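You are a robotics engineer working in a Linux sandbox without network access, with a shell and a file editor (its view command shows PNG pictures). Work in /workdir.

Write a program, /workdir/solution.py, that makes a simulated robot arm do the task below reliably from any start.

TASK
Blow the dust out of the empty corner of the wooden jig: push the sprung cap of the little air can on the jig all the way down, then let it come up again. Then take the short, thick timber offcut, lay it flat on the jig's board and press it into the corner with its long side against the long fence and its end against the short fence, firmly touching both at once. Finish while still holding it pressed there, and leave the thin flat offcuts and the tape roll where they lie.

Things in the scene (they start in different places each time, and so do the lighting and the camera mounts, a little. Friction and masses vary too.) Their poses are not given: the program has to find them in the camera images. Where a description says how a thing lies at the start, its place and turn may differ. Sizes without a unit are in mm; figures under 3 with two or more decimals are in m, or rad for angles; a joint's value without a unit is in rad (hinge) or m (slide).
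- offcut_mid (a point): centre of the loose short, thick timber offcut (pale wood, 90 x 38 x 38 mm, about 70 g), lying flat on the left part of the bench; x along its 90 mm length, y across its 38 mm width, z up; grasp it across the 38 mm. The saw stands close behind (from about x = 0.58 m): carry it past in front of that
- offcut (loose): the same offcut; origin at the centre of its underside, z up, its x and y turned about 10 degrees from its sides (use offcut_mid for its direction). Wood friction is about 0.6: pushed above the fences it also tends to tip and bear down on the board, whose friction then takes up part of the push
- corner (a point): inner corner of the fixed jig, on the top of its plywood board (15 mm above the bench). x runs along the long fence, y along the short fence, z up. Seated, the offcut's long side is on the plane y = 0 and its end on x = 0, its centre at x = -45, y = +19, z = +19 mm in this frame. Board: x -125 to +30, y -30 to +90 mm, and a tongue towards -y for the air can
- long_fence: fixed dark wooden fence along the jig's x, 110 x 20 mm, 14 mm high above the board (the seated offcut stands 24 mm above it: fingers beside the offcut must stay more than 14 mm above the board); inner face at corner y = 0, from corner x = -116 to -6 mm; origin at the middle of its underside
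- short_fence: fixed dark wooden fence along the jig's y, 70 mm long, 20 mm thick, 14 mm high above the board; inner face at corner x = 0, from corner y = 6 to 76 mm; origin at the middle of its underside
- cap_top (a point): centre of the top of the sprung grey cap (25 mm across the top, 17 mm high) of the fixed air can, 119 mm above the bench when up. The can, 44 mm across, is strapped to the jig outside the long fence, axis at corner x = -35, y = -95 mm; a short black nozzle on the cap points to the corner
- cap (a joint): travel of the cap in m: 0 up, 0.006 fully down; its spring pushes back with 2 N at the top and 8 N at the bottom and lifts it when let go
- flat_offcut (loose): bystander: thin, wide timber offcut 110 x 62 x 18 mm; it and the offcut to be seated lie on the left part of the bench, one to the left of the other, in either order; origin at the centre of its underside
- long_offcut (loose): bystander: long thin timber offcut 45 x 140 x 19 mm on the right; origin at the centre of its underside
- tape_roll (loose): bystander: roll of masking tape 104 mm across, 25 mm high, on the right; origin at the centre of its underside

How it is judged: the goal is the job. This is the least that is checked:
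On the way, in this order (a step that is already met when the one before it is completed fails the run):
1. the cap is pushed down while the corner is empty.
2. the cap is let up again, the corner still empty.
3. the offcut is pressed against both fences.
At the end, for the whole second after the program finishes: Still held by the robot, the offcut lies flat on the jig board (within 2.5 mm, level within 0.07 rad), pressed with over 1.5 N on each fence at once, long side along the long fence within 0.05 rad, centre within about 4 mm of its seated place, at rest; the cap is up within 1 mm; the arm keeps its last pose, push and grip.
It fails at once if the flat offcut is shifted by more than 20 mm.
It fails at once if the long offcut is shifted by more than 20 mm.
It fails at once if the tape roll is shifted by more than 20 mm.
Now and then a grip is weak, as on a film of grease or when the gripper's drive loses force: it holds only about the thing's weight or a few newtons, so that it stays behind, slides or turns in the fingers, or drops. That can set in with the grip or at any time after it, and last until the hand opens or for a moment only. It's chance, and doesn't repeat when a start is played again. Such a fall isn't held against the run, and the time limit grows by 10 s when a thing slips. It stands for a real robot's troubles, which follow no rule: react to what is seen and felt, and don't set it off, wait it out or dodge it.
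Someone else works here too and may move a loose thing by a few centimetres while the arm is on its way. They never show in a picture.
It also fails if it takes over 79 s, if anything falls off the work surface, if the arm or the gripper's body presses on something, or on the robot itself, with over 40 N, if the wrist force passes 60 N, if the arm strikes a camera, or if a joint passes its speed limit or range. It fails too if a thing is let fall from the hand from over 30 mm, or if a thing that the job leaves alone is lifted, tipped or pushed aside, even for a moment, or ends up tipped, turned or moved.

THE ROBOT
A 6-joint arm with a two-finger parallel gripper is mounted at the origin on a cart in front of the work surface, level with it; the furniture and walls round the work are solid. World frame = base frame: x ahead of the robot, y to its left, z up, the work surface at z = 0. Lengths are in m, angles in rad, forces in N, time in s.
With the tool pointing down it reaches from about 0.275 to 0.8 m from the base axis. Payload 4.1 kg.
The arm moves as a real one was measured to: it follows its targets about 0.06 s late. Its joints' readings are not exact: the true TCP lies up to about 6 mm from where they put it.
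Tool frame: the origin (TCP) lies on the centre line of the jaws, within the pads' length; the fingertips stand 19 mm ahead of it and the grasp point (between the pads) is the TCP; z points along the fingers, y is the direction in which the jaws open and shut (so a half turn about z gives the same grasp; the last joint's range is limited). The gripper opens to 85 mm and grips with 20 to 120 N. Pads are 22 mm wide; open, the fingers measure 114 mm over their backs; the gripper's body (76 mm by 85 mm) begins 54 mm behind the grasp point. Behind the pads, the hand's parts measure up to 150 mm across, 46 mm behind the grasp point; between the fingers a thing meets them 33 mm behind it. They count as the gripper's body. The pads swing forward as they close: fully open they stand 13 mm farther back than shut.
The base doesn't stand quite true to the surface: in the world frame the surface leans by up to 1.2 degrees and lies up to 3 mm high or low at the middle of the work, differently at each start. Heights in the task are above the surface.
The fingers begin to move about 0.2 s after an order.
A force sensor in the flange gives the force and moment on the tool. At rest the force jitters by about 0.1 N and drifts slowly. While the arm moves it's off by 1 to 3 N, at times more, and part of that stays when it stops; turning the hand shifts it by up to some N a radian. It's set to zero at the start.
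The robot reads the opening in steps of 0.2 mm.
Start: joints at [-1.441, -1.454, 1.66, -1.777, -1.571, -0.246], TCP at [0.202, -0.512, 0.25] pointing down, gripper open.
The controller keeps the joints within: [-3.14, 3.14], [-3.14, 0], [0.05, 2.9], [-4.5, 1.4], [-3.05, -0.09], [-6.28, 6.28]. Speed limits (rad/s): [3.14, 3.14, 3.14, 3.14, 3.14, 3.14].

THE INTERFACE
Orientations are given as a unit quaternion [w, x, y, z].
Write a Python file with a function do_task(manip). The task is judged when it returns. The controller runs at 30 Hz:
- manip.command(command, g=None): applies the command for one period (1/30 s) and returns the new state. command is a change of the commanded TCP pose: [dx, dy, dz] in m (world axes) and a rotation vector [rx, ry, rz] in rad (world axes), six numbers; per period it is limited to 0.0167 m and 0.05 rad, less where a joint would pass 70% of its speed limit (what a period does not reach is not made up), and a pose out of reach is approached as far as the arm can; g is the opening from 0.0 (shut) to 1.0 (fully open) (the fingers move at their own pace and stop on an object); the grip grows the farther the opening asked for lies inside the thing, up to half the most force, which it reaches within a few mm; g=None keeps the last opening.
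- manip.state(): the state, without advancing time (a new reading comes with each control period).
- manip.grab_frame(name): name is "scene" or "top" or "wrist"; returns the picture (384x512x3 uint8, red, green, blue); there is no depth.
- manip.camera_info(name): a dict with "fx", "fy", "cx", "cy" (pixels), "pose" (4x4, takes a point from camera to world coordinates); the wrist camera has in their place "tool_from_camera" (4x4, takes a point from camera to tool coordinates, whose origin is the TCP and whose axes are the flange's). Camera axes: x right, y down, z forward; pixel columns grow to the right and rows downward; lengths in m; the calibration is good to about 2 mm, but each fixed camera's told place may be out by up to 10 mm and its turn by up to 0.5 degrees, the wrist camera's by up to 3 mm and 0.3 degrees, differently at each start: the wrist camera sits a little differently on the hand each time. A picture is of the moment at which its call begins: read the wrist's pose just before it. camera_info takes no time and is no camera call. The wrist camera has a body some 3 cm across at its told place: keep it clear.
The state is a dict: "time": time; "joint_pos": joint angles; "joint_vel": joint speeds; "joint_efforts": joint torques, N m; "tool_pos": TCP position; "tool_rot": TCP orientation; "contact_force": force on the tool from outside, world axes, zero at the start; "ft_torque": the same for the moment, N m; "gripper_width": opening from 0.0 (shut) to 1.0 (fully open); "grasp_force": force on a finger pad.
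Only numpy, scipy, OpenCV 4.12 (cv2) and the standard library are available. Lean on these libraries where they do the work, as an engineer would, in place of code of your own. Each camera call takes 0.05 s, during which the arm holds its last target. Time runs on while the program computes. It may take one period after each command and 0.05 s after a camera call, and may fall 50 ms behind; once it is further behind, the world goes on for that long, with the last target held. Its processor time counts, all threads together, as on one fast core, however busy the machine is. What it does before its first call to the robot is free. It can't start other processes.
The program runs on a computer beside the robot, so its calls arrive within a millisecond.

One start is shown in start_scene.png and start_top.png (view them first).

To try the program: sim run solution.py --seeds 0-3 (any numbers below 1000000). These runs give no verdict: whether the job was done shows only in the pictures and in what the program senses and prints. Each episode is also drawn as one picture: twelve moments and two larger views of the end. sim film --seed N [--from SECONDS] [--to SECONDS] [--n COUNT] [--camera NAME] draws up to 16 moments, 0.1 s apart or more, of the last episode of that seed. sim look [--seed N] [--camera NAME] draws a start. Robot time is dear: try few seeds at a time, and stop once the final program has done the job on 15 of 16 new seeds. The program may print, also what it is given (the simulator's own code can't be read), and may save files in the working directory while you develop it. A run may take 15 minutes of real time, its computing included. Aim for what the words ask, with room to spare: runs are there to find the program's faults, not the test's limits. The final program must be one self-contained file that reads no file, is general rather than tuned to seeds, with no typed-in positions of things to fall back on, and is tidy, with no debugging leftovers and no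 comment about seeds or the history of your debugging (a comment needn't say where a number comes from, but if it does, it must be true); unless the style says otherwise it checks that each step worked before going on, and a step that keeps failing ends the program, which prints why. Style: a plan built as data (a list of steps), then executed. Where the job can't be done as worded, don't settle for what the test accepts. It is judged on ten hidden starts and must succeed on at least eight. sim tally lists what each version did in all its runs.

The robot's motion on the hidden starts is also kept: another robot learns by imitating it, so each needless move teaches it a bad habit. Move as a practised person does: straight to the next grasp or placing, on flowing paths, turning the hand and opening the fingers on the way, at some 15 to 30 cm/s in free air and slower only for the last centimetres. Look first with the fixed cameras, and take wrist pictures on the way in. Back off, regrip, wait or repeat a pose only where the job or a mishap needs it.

View /workdir/start_scene.png

View /workdir/start_top.png

```bash
cd /workdir; ls -la; sim --help; sim run --help; sim look --help; sim film --help; python3 -V; nproc
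```

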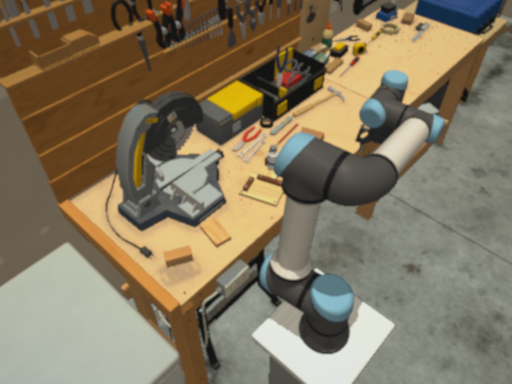

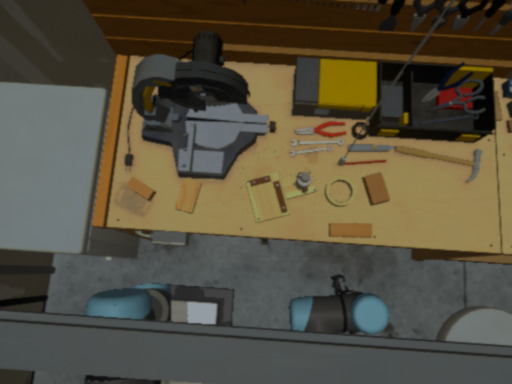

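```text
total 468
drwxr-xr-x  3 agent agent   4096 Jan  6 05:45 .
drwxr-xr-x 23 root  root    4096 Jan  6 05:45 ..
drwxr-xr-x  2 agent agent   4096 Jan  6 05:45 pics
-rw-r--r--  1 agent agent 261056 Jan  1  1970 start_scene.png
-rw-r--r--  1 agent agent 201626 Jan  1  1970 start_top.png
usage: sim [-h] {run,look,film,tally} ...

positional arguments:
  {run,look,film,tally}

options:
  -h, --help            show this help message and exit
usage: sim run [-h] [--seeds SEEDS] [--film] program

positional arguments:
  program

options:
  -h, --help     show this help message and exit
  --seeds SEEDS
  --film
usage: sim look [-h] [--seed SEED] [--camera CAMERA]

options:
  -h, --help       show this help message and exit
  --seed SEED
  --camera CAMERA
usage: sim film [-h] [--seed SEED] [--from START] [--to STOP] [--n N]
                [--camera CAMERA]

options:
  -h, --help       show this help message and exit
  --seed SEED
  --from START
  --to STOP
  --n N
  --camera CAMERA
Python 3.13.15
4
```

```bash
cd /workdir; mkdir -p dev; cat > dev/cap.py <<'E'
import numpy as np, cv2, pickle, time, os
def do_task(manip):
    d={}
    d['state']=manip.state()
    for n in ('scene','top','wrist'):
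        d[n]=(manip.grab_frame(n),manip.camera_info(n))
    k=0
    while os.path.exists(f'/workdir/dev/cap{k}.pkl'): k+=1
    pickle.dump(d,open(f'/workdir/dev/cap{k}.pkl','wb'))
    print(k,d['state']); 
    for n in ('scene','top','wrist'): print(n,d[n][1])
E
time sim run dev/cap.py --seeds 0-1; ls dev pics; sim look --seed 2 --camera top
```

```text
seed 0: ran (1.45 s)
  peaks (forces smoothed over 0.04 s; joint_speed as a share of its limit): {'wrist_N': 0.02, 'joint_speed': 0.0}
  printed:
    0 {'time': 0.0, 'joint_pos': array([-1.441116, -1.453512,  1.660032, -1.777296, -1.5708  , -0.246156]), 'joint_vel': array([ 1.09146182e-03, -1.14413131e-03, -2.99591132e-03, -1.33563200e-03,
           -2.59517588e-03, -8.50551434e-05]), 'joint_efforts': array([-1.93548829e-01, -2.75227844e+01, -2.27358544e+01, -2.54223862e+00,
           -1.23328809e-03,  1.88506667e-03]), 'tool_pos': array([ 0.20185125, -0.51158948,  0.25029665]), 'tool_rot': array([-6.37183621e-06,  8.26755892e-01, -5.62560837e-01, -8.12818922e-06]), 'contact_force': array([0., 0., 0.]), 'ft_torque': array([-9.06042205e-05, -1.27483033e-03,  7.71158123e-04]), 'grasp_force': 0.0, 'gripper_width': 1.0001405152224825}
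    scene {'fx': 451.5179032312302, 'fy': 451.5179032312302, 'cx': 253.98771442366805, 'cy': 180.9493315108483, 'pose': array([[-0.78139551, -0.43472758,  0.44769743, -0.25130031],
           [-0.62351814,  0.57312275, -0.53174754,  0.59093274],
           [-0.02542026, -0.69465261, -0.71889608,  1.26351917],
           [ 0.        ,  0.        ,  0.        ,  1.        ]])}
    top {'fx': 408.04326699539433, 'fy': 408.04326699539433, 'cx': 252.97331669663134, 'cy': 187.4055495794612, 'pose': array([[-2.68174416e-04, -9.81876075e-01,  1.89523883e-01,
             2.70649663e-01],
           [-9.99959454e-01,  1.96920534e-03,  8.78703013e-03,
            -2.58092498e-01],
           [-9.00098610e-03, -1.89513842e-01, -9.81836792e-01,
             1.39075909e+00],
           [ 0.00000000e+00,  0.00000000e+00,  0.00000000e+00,
             1.00000000e+00]])}
    wrist {'fx': 319.7863641866155, 'fy': 319.7863641866155, 'cx': 253.81435143926927, 'cy': 191.6490707837507, 'tool_from_camera': array([[-9.13496755e-04, -9.65893554e-01, -2.58937846e-01,
             6.50786918e-02],
           [ 9.99999369e-01, -7.13125048e-04, -8.67749906e-04,
            -9.86816083e-03],
           [ 6.53498977e-04, -2.58938475e-01,  9.65893596e-01,
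            -1.23648137e-01],
           [ 0.00000000e+00,  0.00000000e+00,  0.00000000e+00,
             1.00000000e+00]])}
seed 1: ran (1.45 s)
  peaks (forces smoothed over 0.04 s; joint_speed as a share of its limit): {'wrist_N': 0.02, 'joint_speed': 0.0}
  printed:
    1 {'time': 0.0, 'joint_pos': array([-1.441092, -1.453488,  1.660008, -1.77732 , -1.570788, -0.246084]), 'joint_vel': array([-0.00035313,  0.00072065, -0.00215599, -0.00068676,  0.00395073,
            0.0028422 ]), 'joint_efforts': array([ 4.64799197e-01, -2.79208848e+01, -2.26716178e+01, -2.52484809e+00,
            3.25880267e-02,  4.35216342e-03]), 'tool_pos': array([ 0.20186866, -0.51160034,  0.25029786]), 'tool_rot': array([-1.39576844e-06,  8.26742390e-01, -5.62580679e-01,  4.33114508e-06]), 'contact_force': array([0., 0., 0.]), 'ft_torque': array([0.01477601, 0.0098501 , 0.00556776]), 'grasp_force': 0.0, 'gripper_width': 1.0001405152224825}
    scene {'fx': 451.5179032312302, 'fy': 451.5179032312302, 'cx': 253.98771442366805, 'cy': 180.9493315108483, 'pose': array([[-0.75263098, -0.47595522,  0.45498707, -0.21304616],
           [-0.65840018,  0.53616398, -0.52823991,  0.62587059],
           [ 0.00747086, -0.69713329, -0.71690262,  1.26085588],
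           [ 0.        ,  0.        ,  0.        ,  1.        ]])}
    top {'fx': 408.04326699539433, 'fy': 408.04326699539433, 'cx': 252.97331669663134, 'cy': 187.4055495794612, 'pose': array([[-0.01888171, -0.98854558,  0.14973685,  0.28788355],
           [-0.99981891,  0.01831341, -0.0051734 , -0.25027901],
           [ 0.00237195, -0.14980742, -0.98871235,  1.38391347],
           [ 0.        ,  0.        ,  0.        ,  1.        ]])}
    wrist {'fx': 319.7863641866155, 'fy': 319.7863641866155, 'cx': 253.81435143926927, 'cy': 191.6490707837507, 'tool_from_camera': array([[-9.13496755e-04, -9.65893554e-01, -2.58937846e-01,
             6.50786656e-02],
           [ 9.99999369e-01, -7.13125048e-04, -8.67749906e-04,
            -9.86801730e-03],
           [ 6.53498977e-04, -2.58938475e-01,  9.65893596e-01,
            -1.23647035e-01],
           [ 0.00000000e+00,  0.00000000e+00,  0.00000000e+00,
             1.00000000e+00]])}
2 run
dev:
cap.py
cap0.pkl
cap1.pkl

pics:
picture: /workdir/pics/look_1.png

real	0m8.682s
user	0m0.020s
sys	0m0.021s
```

```bash
cd /workdir; sim run dev/cap.py --seeds 2-11 | grep -c ran; cat > dev/v.py <<'E'
import pickle,cv2,numpy as np
ims=[];ims2=[]
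for k in range(12):
    d=pickle.load(open(f'dev/cap{k}.pkl','rb'))
    ims.append(cv2.resize(d['top'][0][140:270,80:420,::-1],None,fx=2.5,fy=2.5,interpolation=cv2.INTER_CUBIC))
    ims2.append(cv2.resize(d['scene'][0][110:310,130:350,::-1],None,fx=2,fy=2,interpolation=cv2.INTER_CUBIC))
cv2.imwrite('dev/a.png',np.vstack([np.hstack(ims[i:i+2]) for i in range(0,12,2)]))
cv2.imwrite('dev/b.png',np.vstack([np.hstack(ims2[i:i+4]) for i in range(0,12,4)]))
cv2.imwrite('dev/c.png',d['wrist'][0][:,:,::-1])
E
python3 dev/v.py; file pics/*
```

View /workdir/dev/a.png

View /workdir/dev/b.png

View /workdir/dev/c.png

```text
10
bash: file: command not found
```

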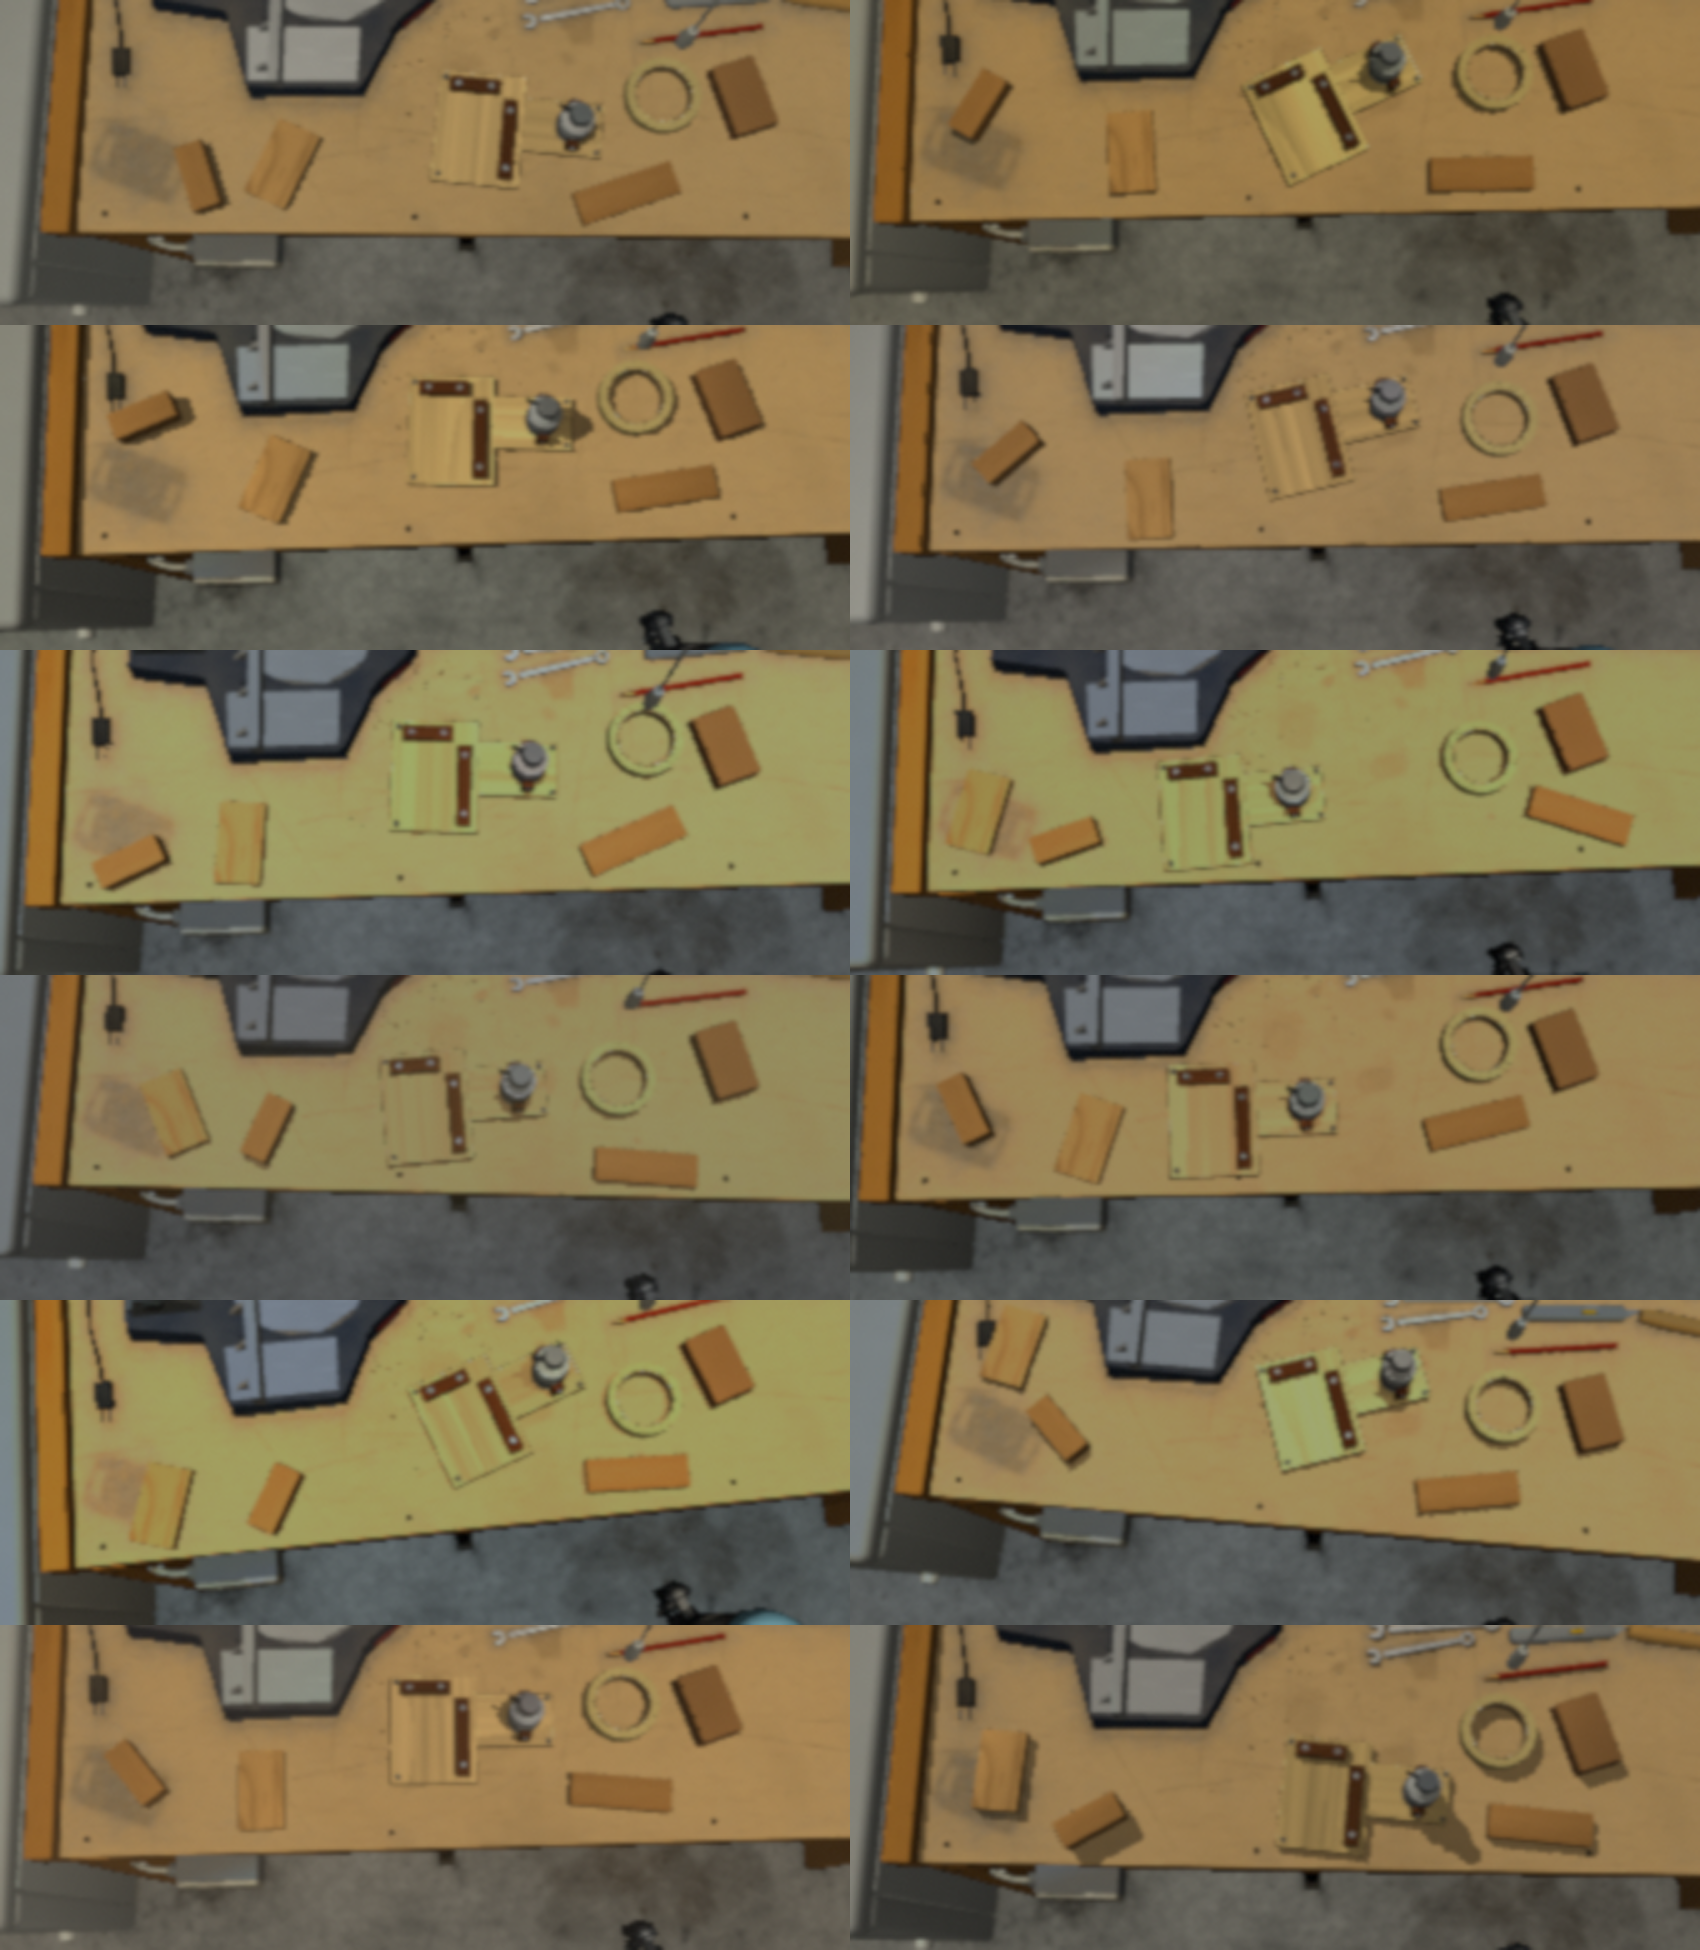

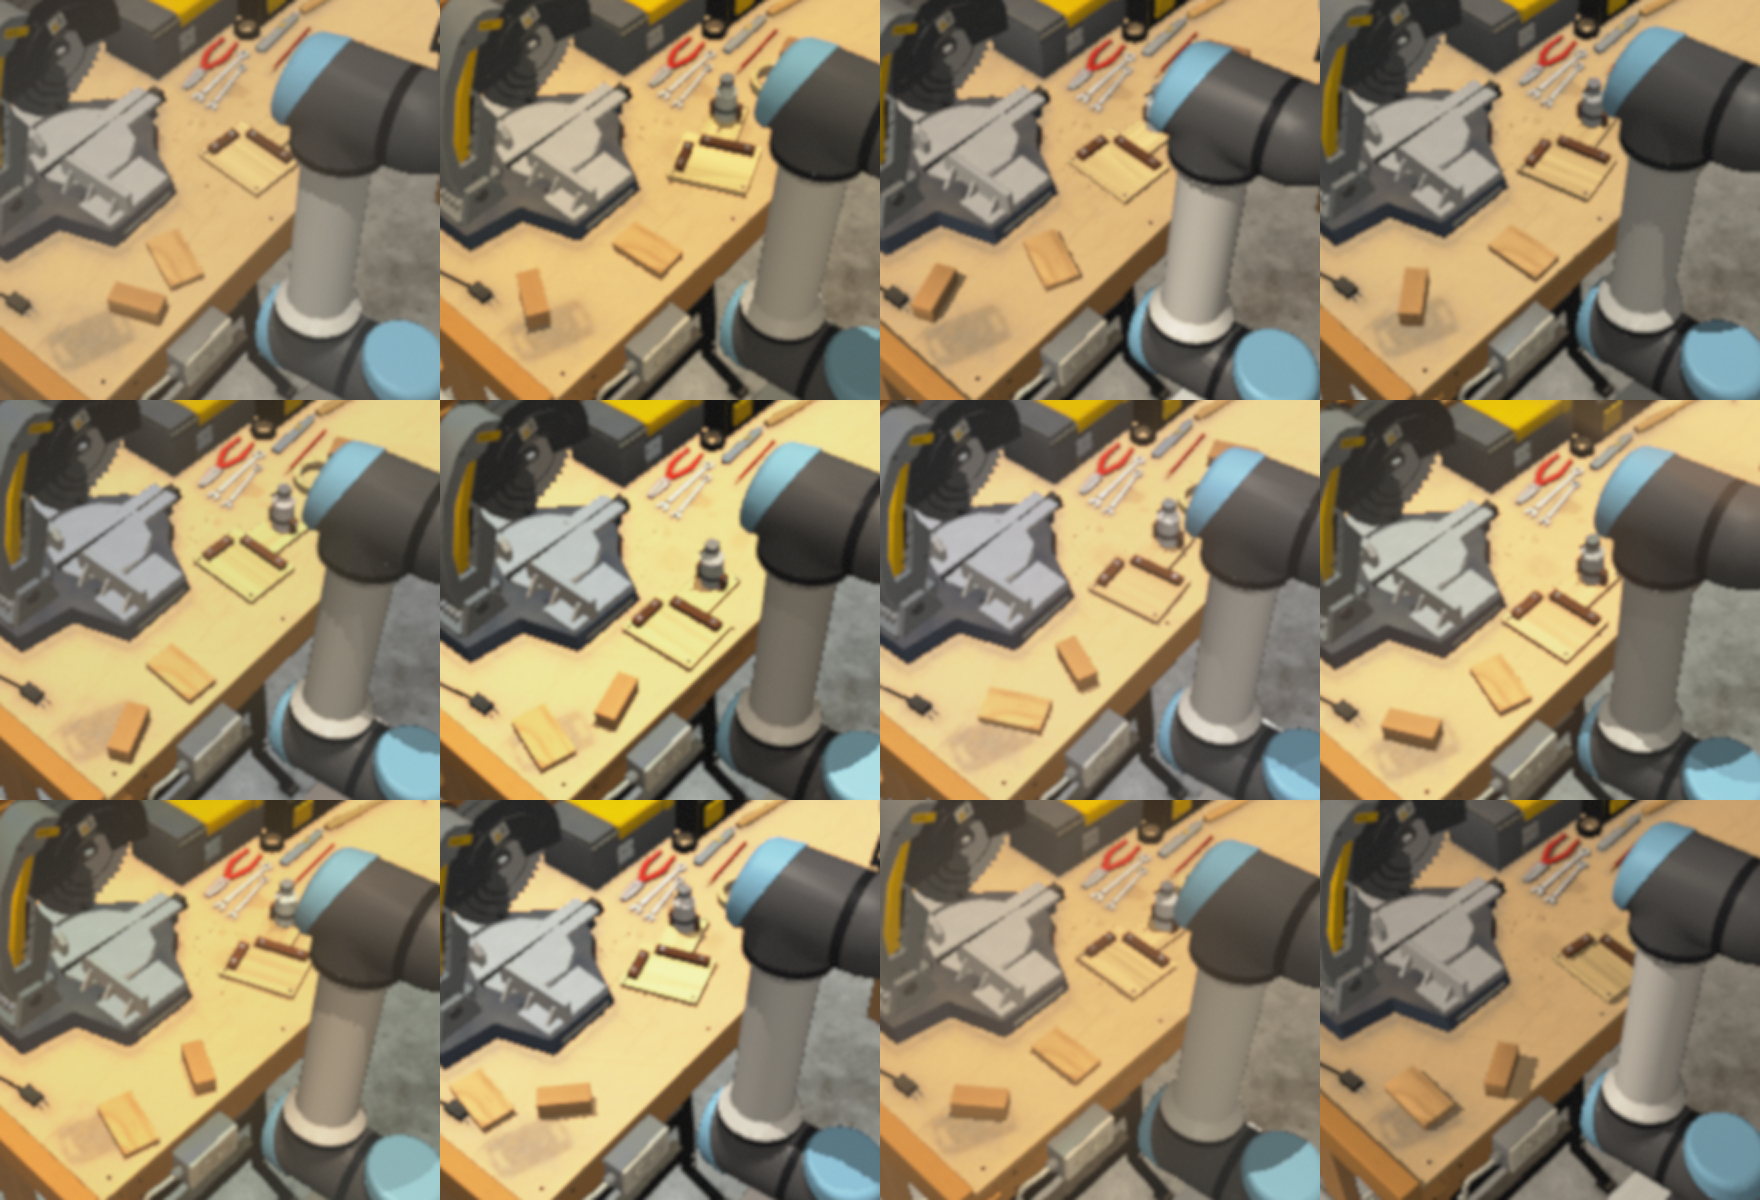

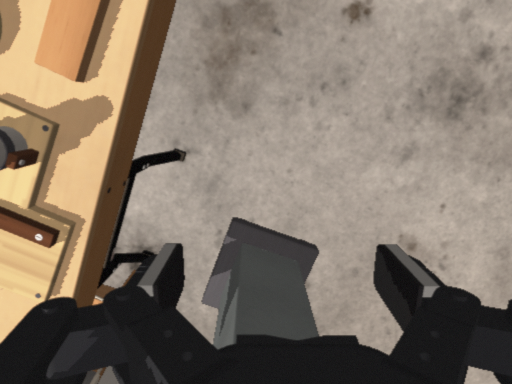

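```bash
cd /workdir; cat > dev/r.py <<'E'
import pickle,cv2,numpy as np
def rect(img,info,z,res=0.002,X=(0.30,0.70),Y=(-0.55,0.45)):
    T=np.linalg.inv(info['pose']);K=np.array([[info['fx'],0,info['cx']],[0,info['fy'],info['cy']],[0,0,1]])
    A=np.array([[0,-res,X[1]],[-res,0,Y[1]],[0,0,z],[0,0,1]])
    H=K@(T@A)[:3]
    return cv2.warpPerspective(img,H,(int((Y[1]-Y[0])/res),int((X[1]-X[0])/res)),flags=cv2.INTER_LINEAR|cv2.WARP_INVERSE_MAP)
rows=[]
for k in range(12):
    d=pickle.load(open(f'dev/cap{k}.pkl','rb'))
    row=[]
    for n in('top','scene'):
        r=rect(*d[n],0.038); L=np.log(r.astype(np.float32)+8)
        f=L[...,0]-L[...,1]; f-=np.median(f[60:150,40:450])
        if n=='top': row.append(r[:,:,::-1])
        row.append(cv2.cvtColor(np.clip(100+f*500,0,255).astype(np.uint8),cv2.COLOR_GRAY2BGR))
    rows.append(np.hstack(row)[30:180])
cv2.imwrite('dev/a.png',np.vstack(rows))
E
python3 dev/r.py
```

View /workdir/dev/a.png

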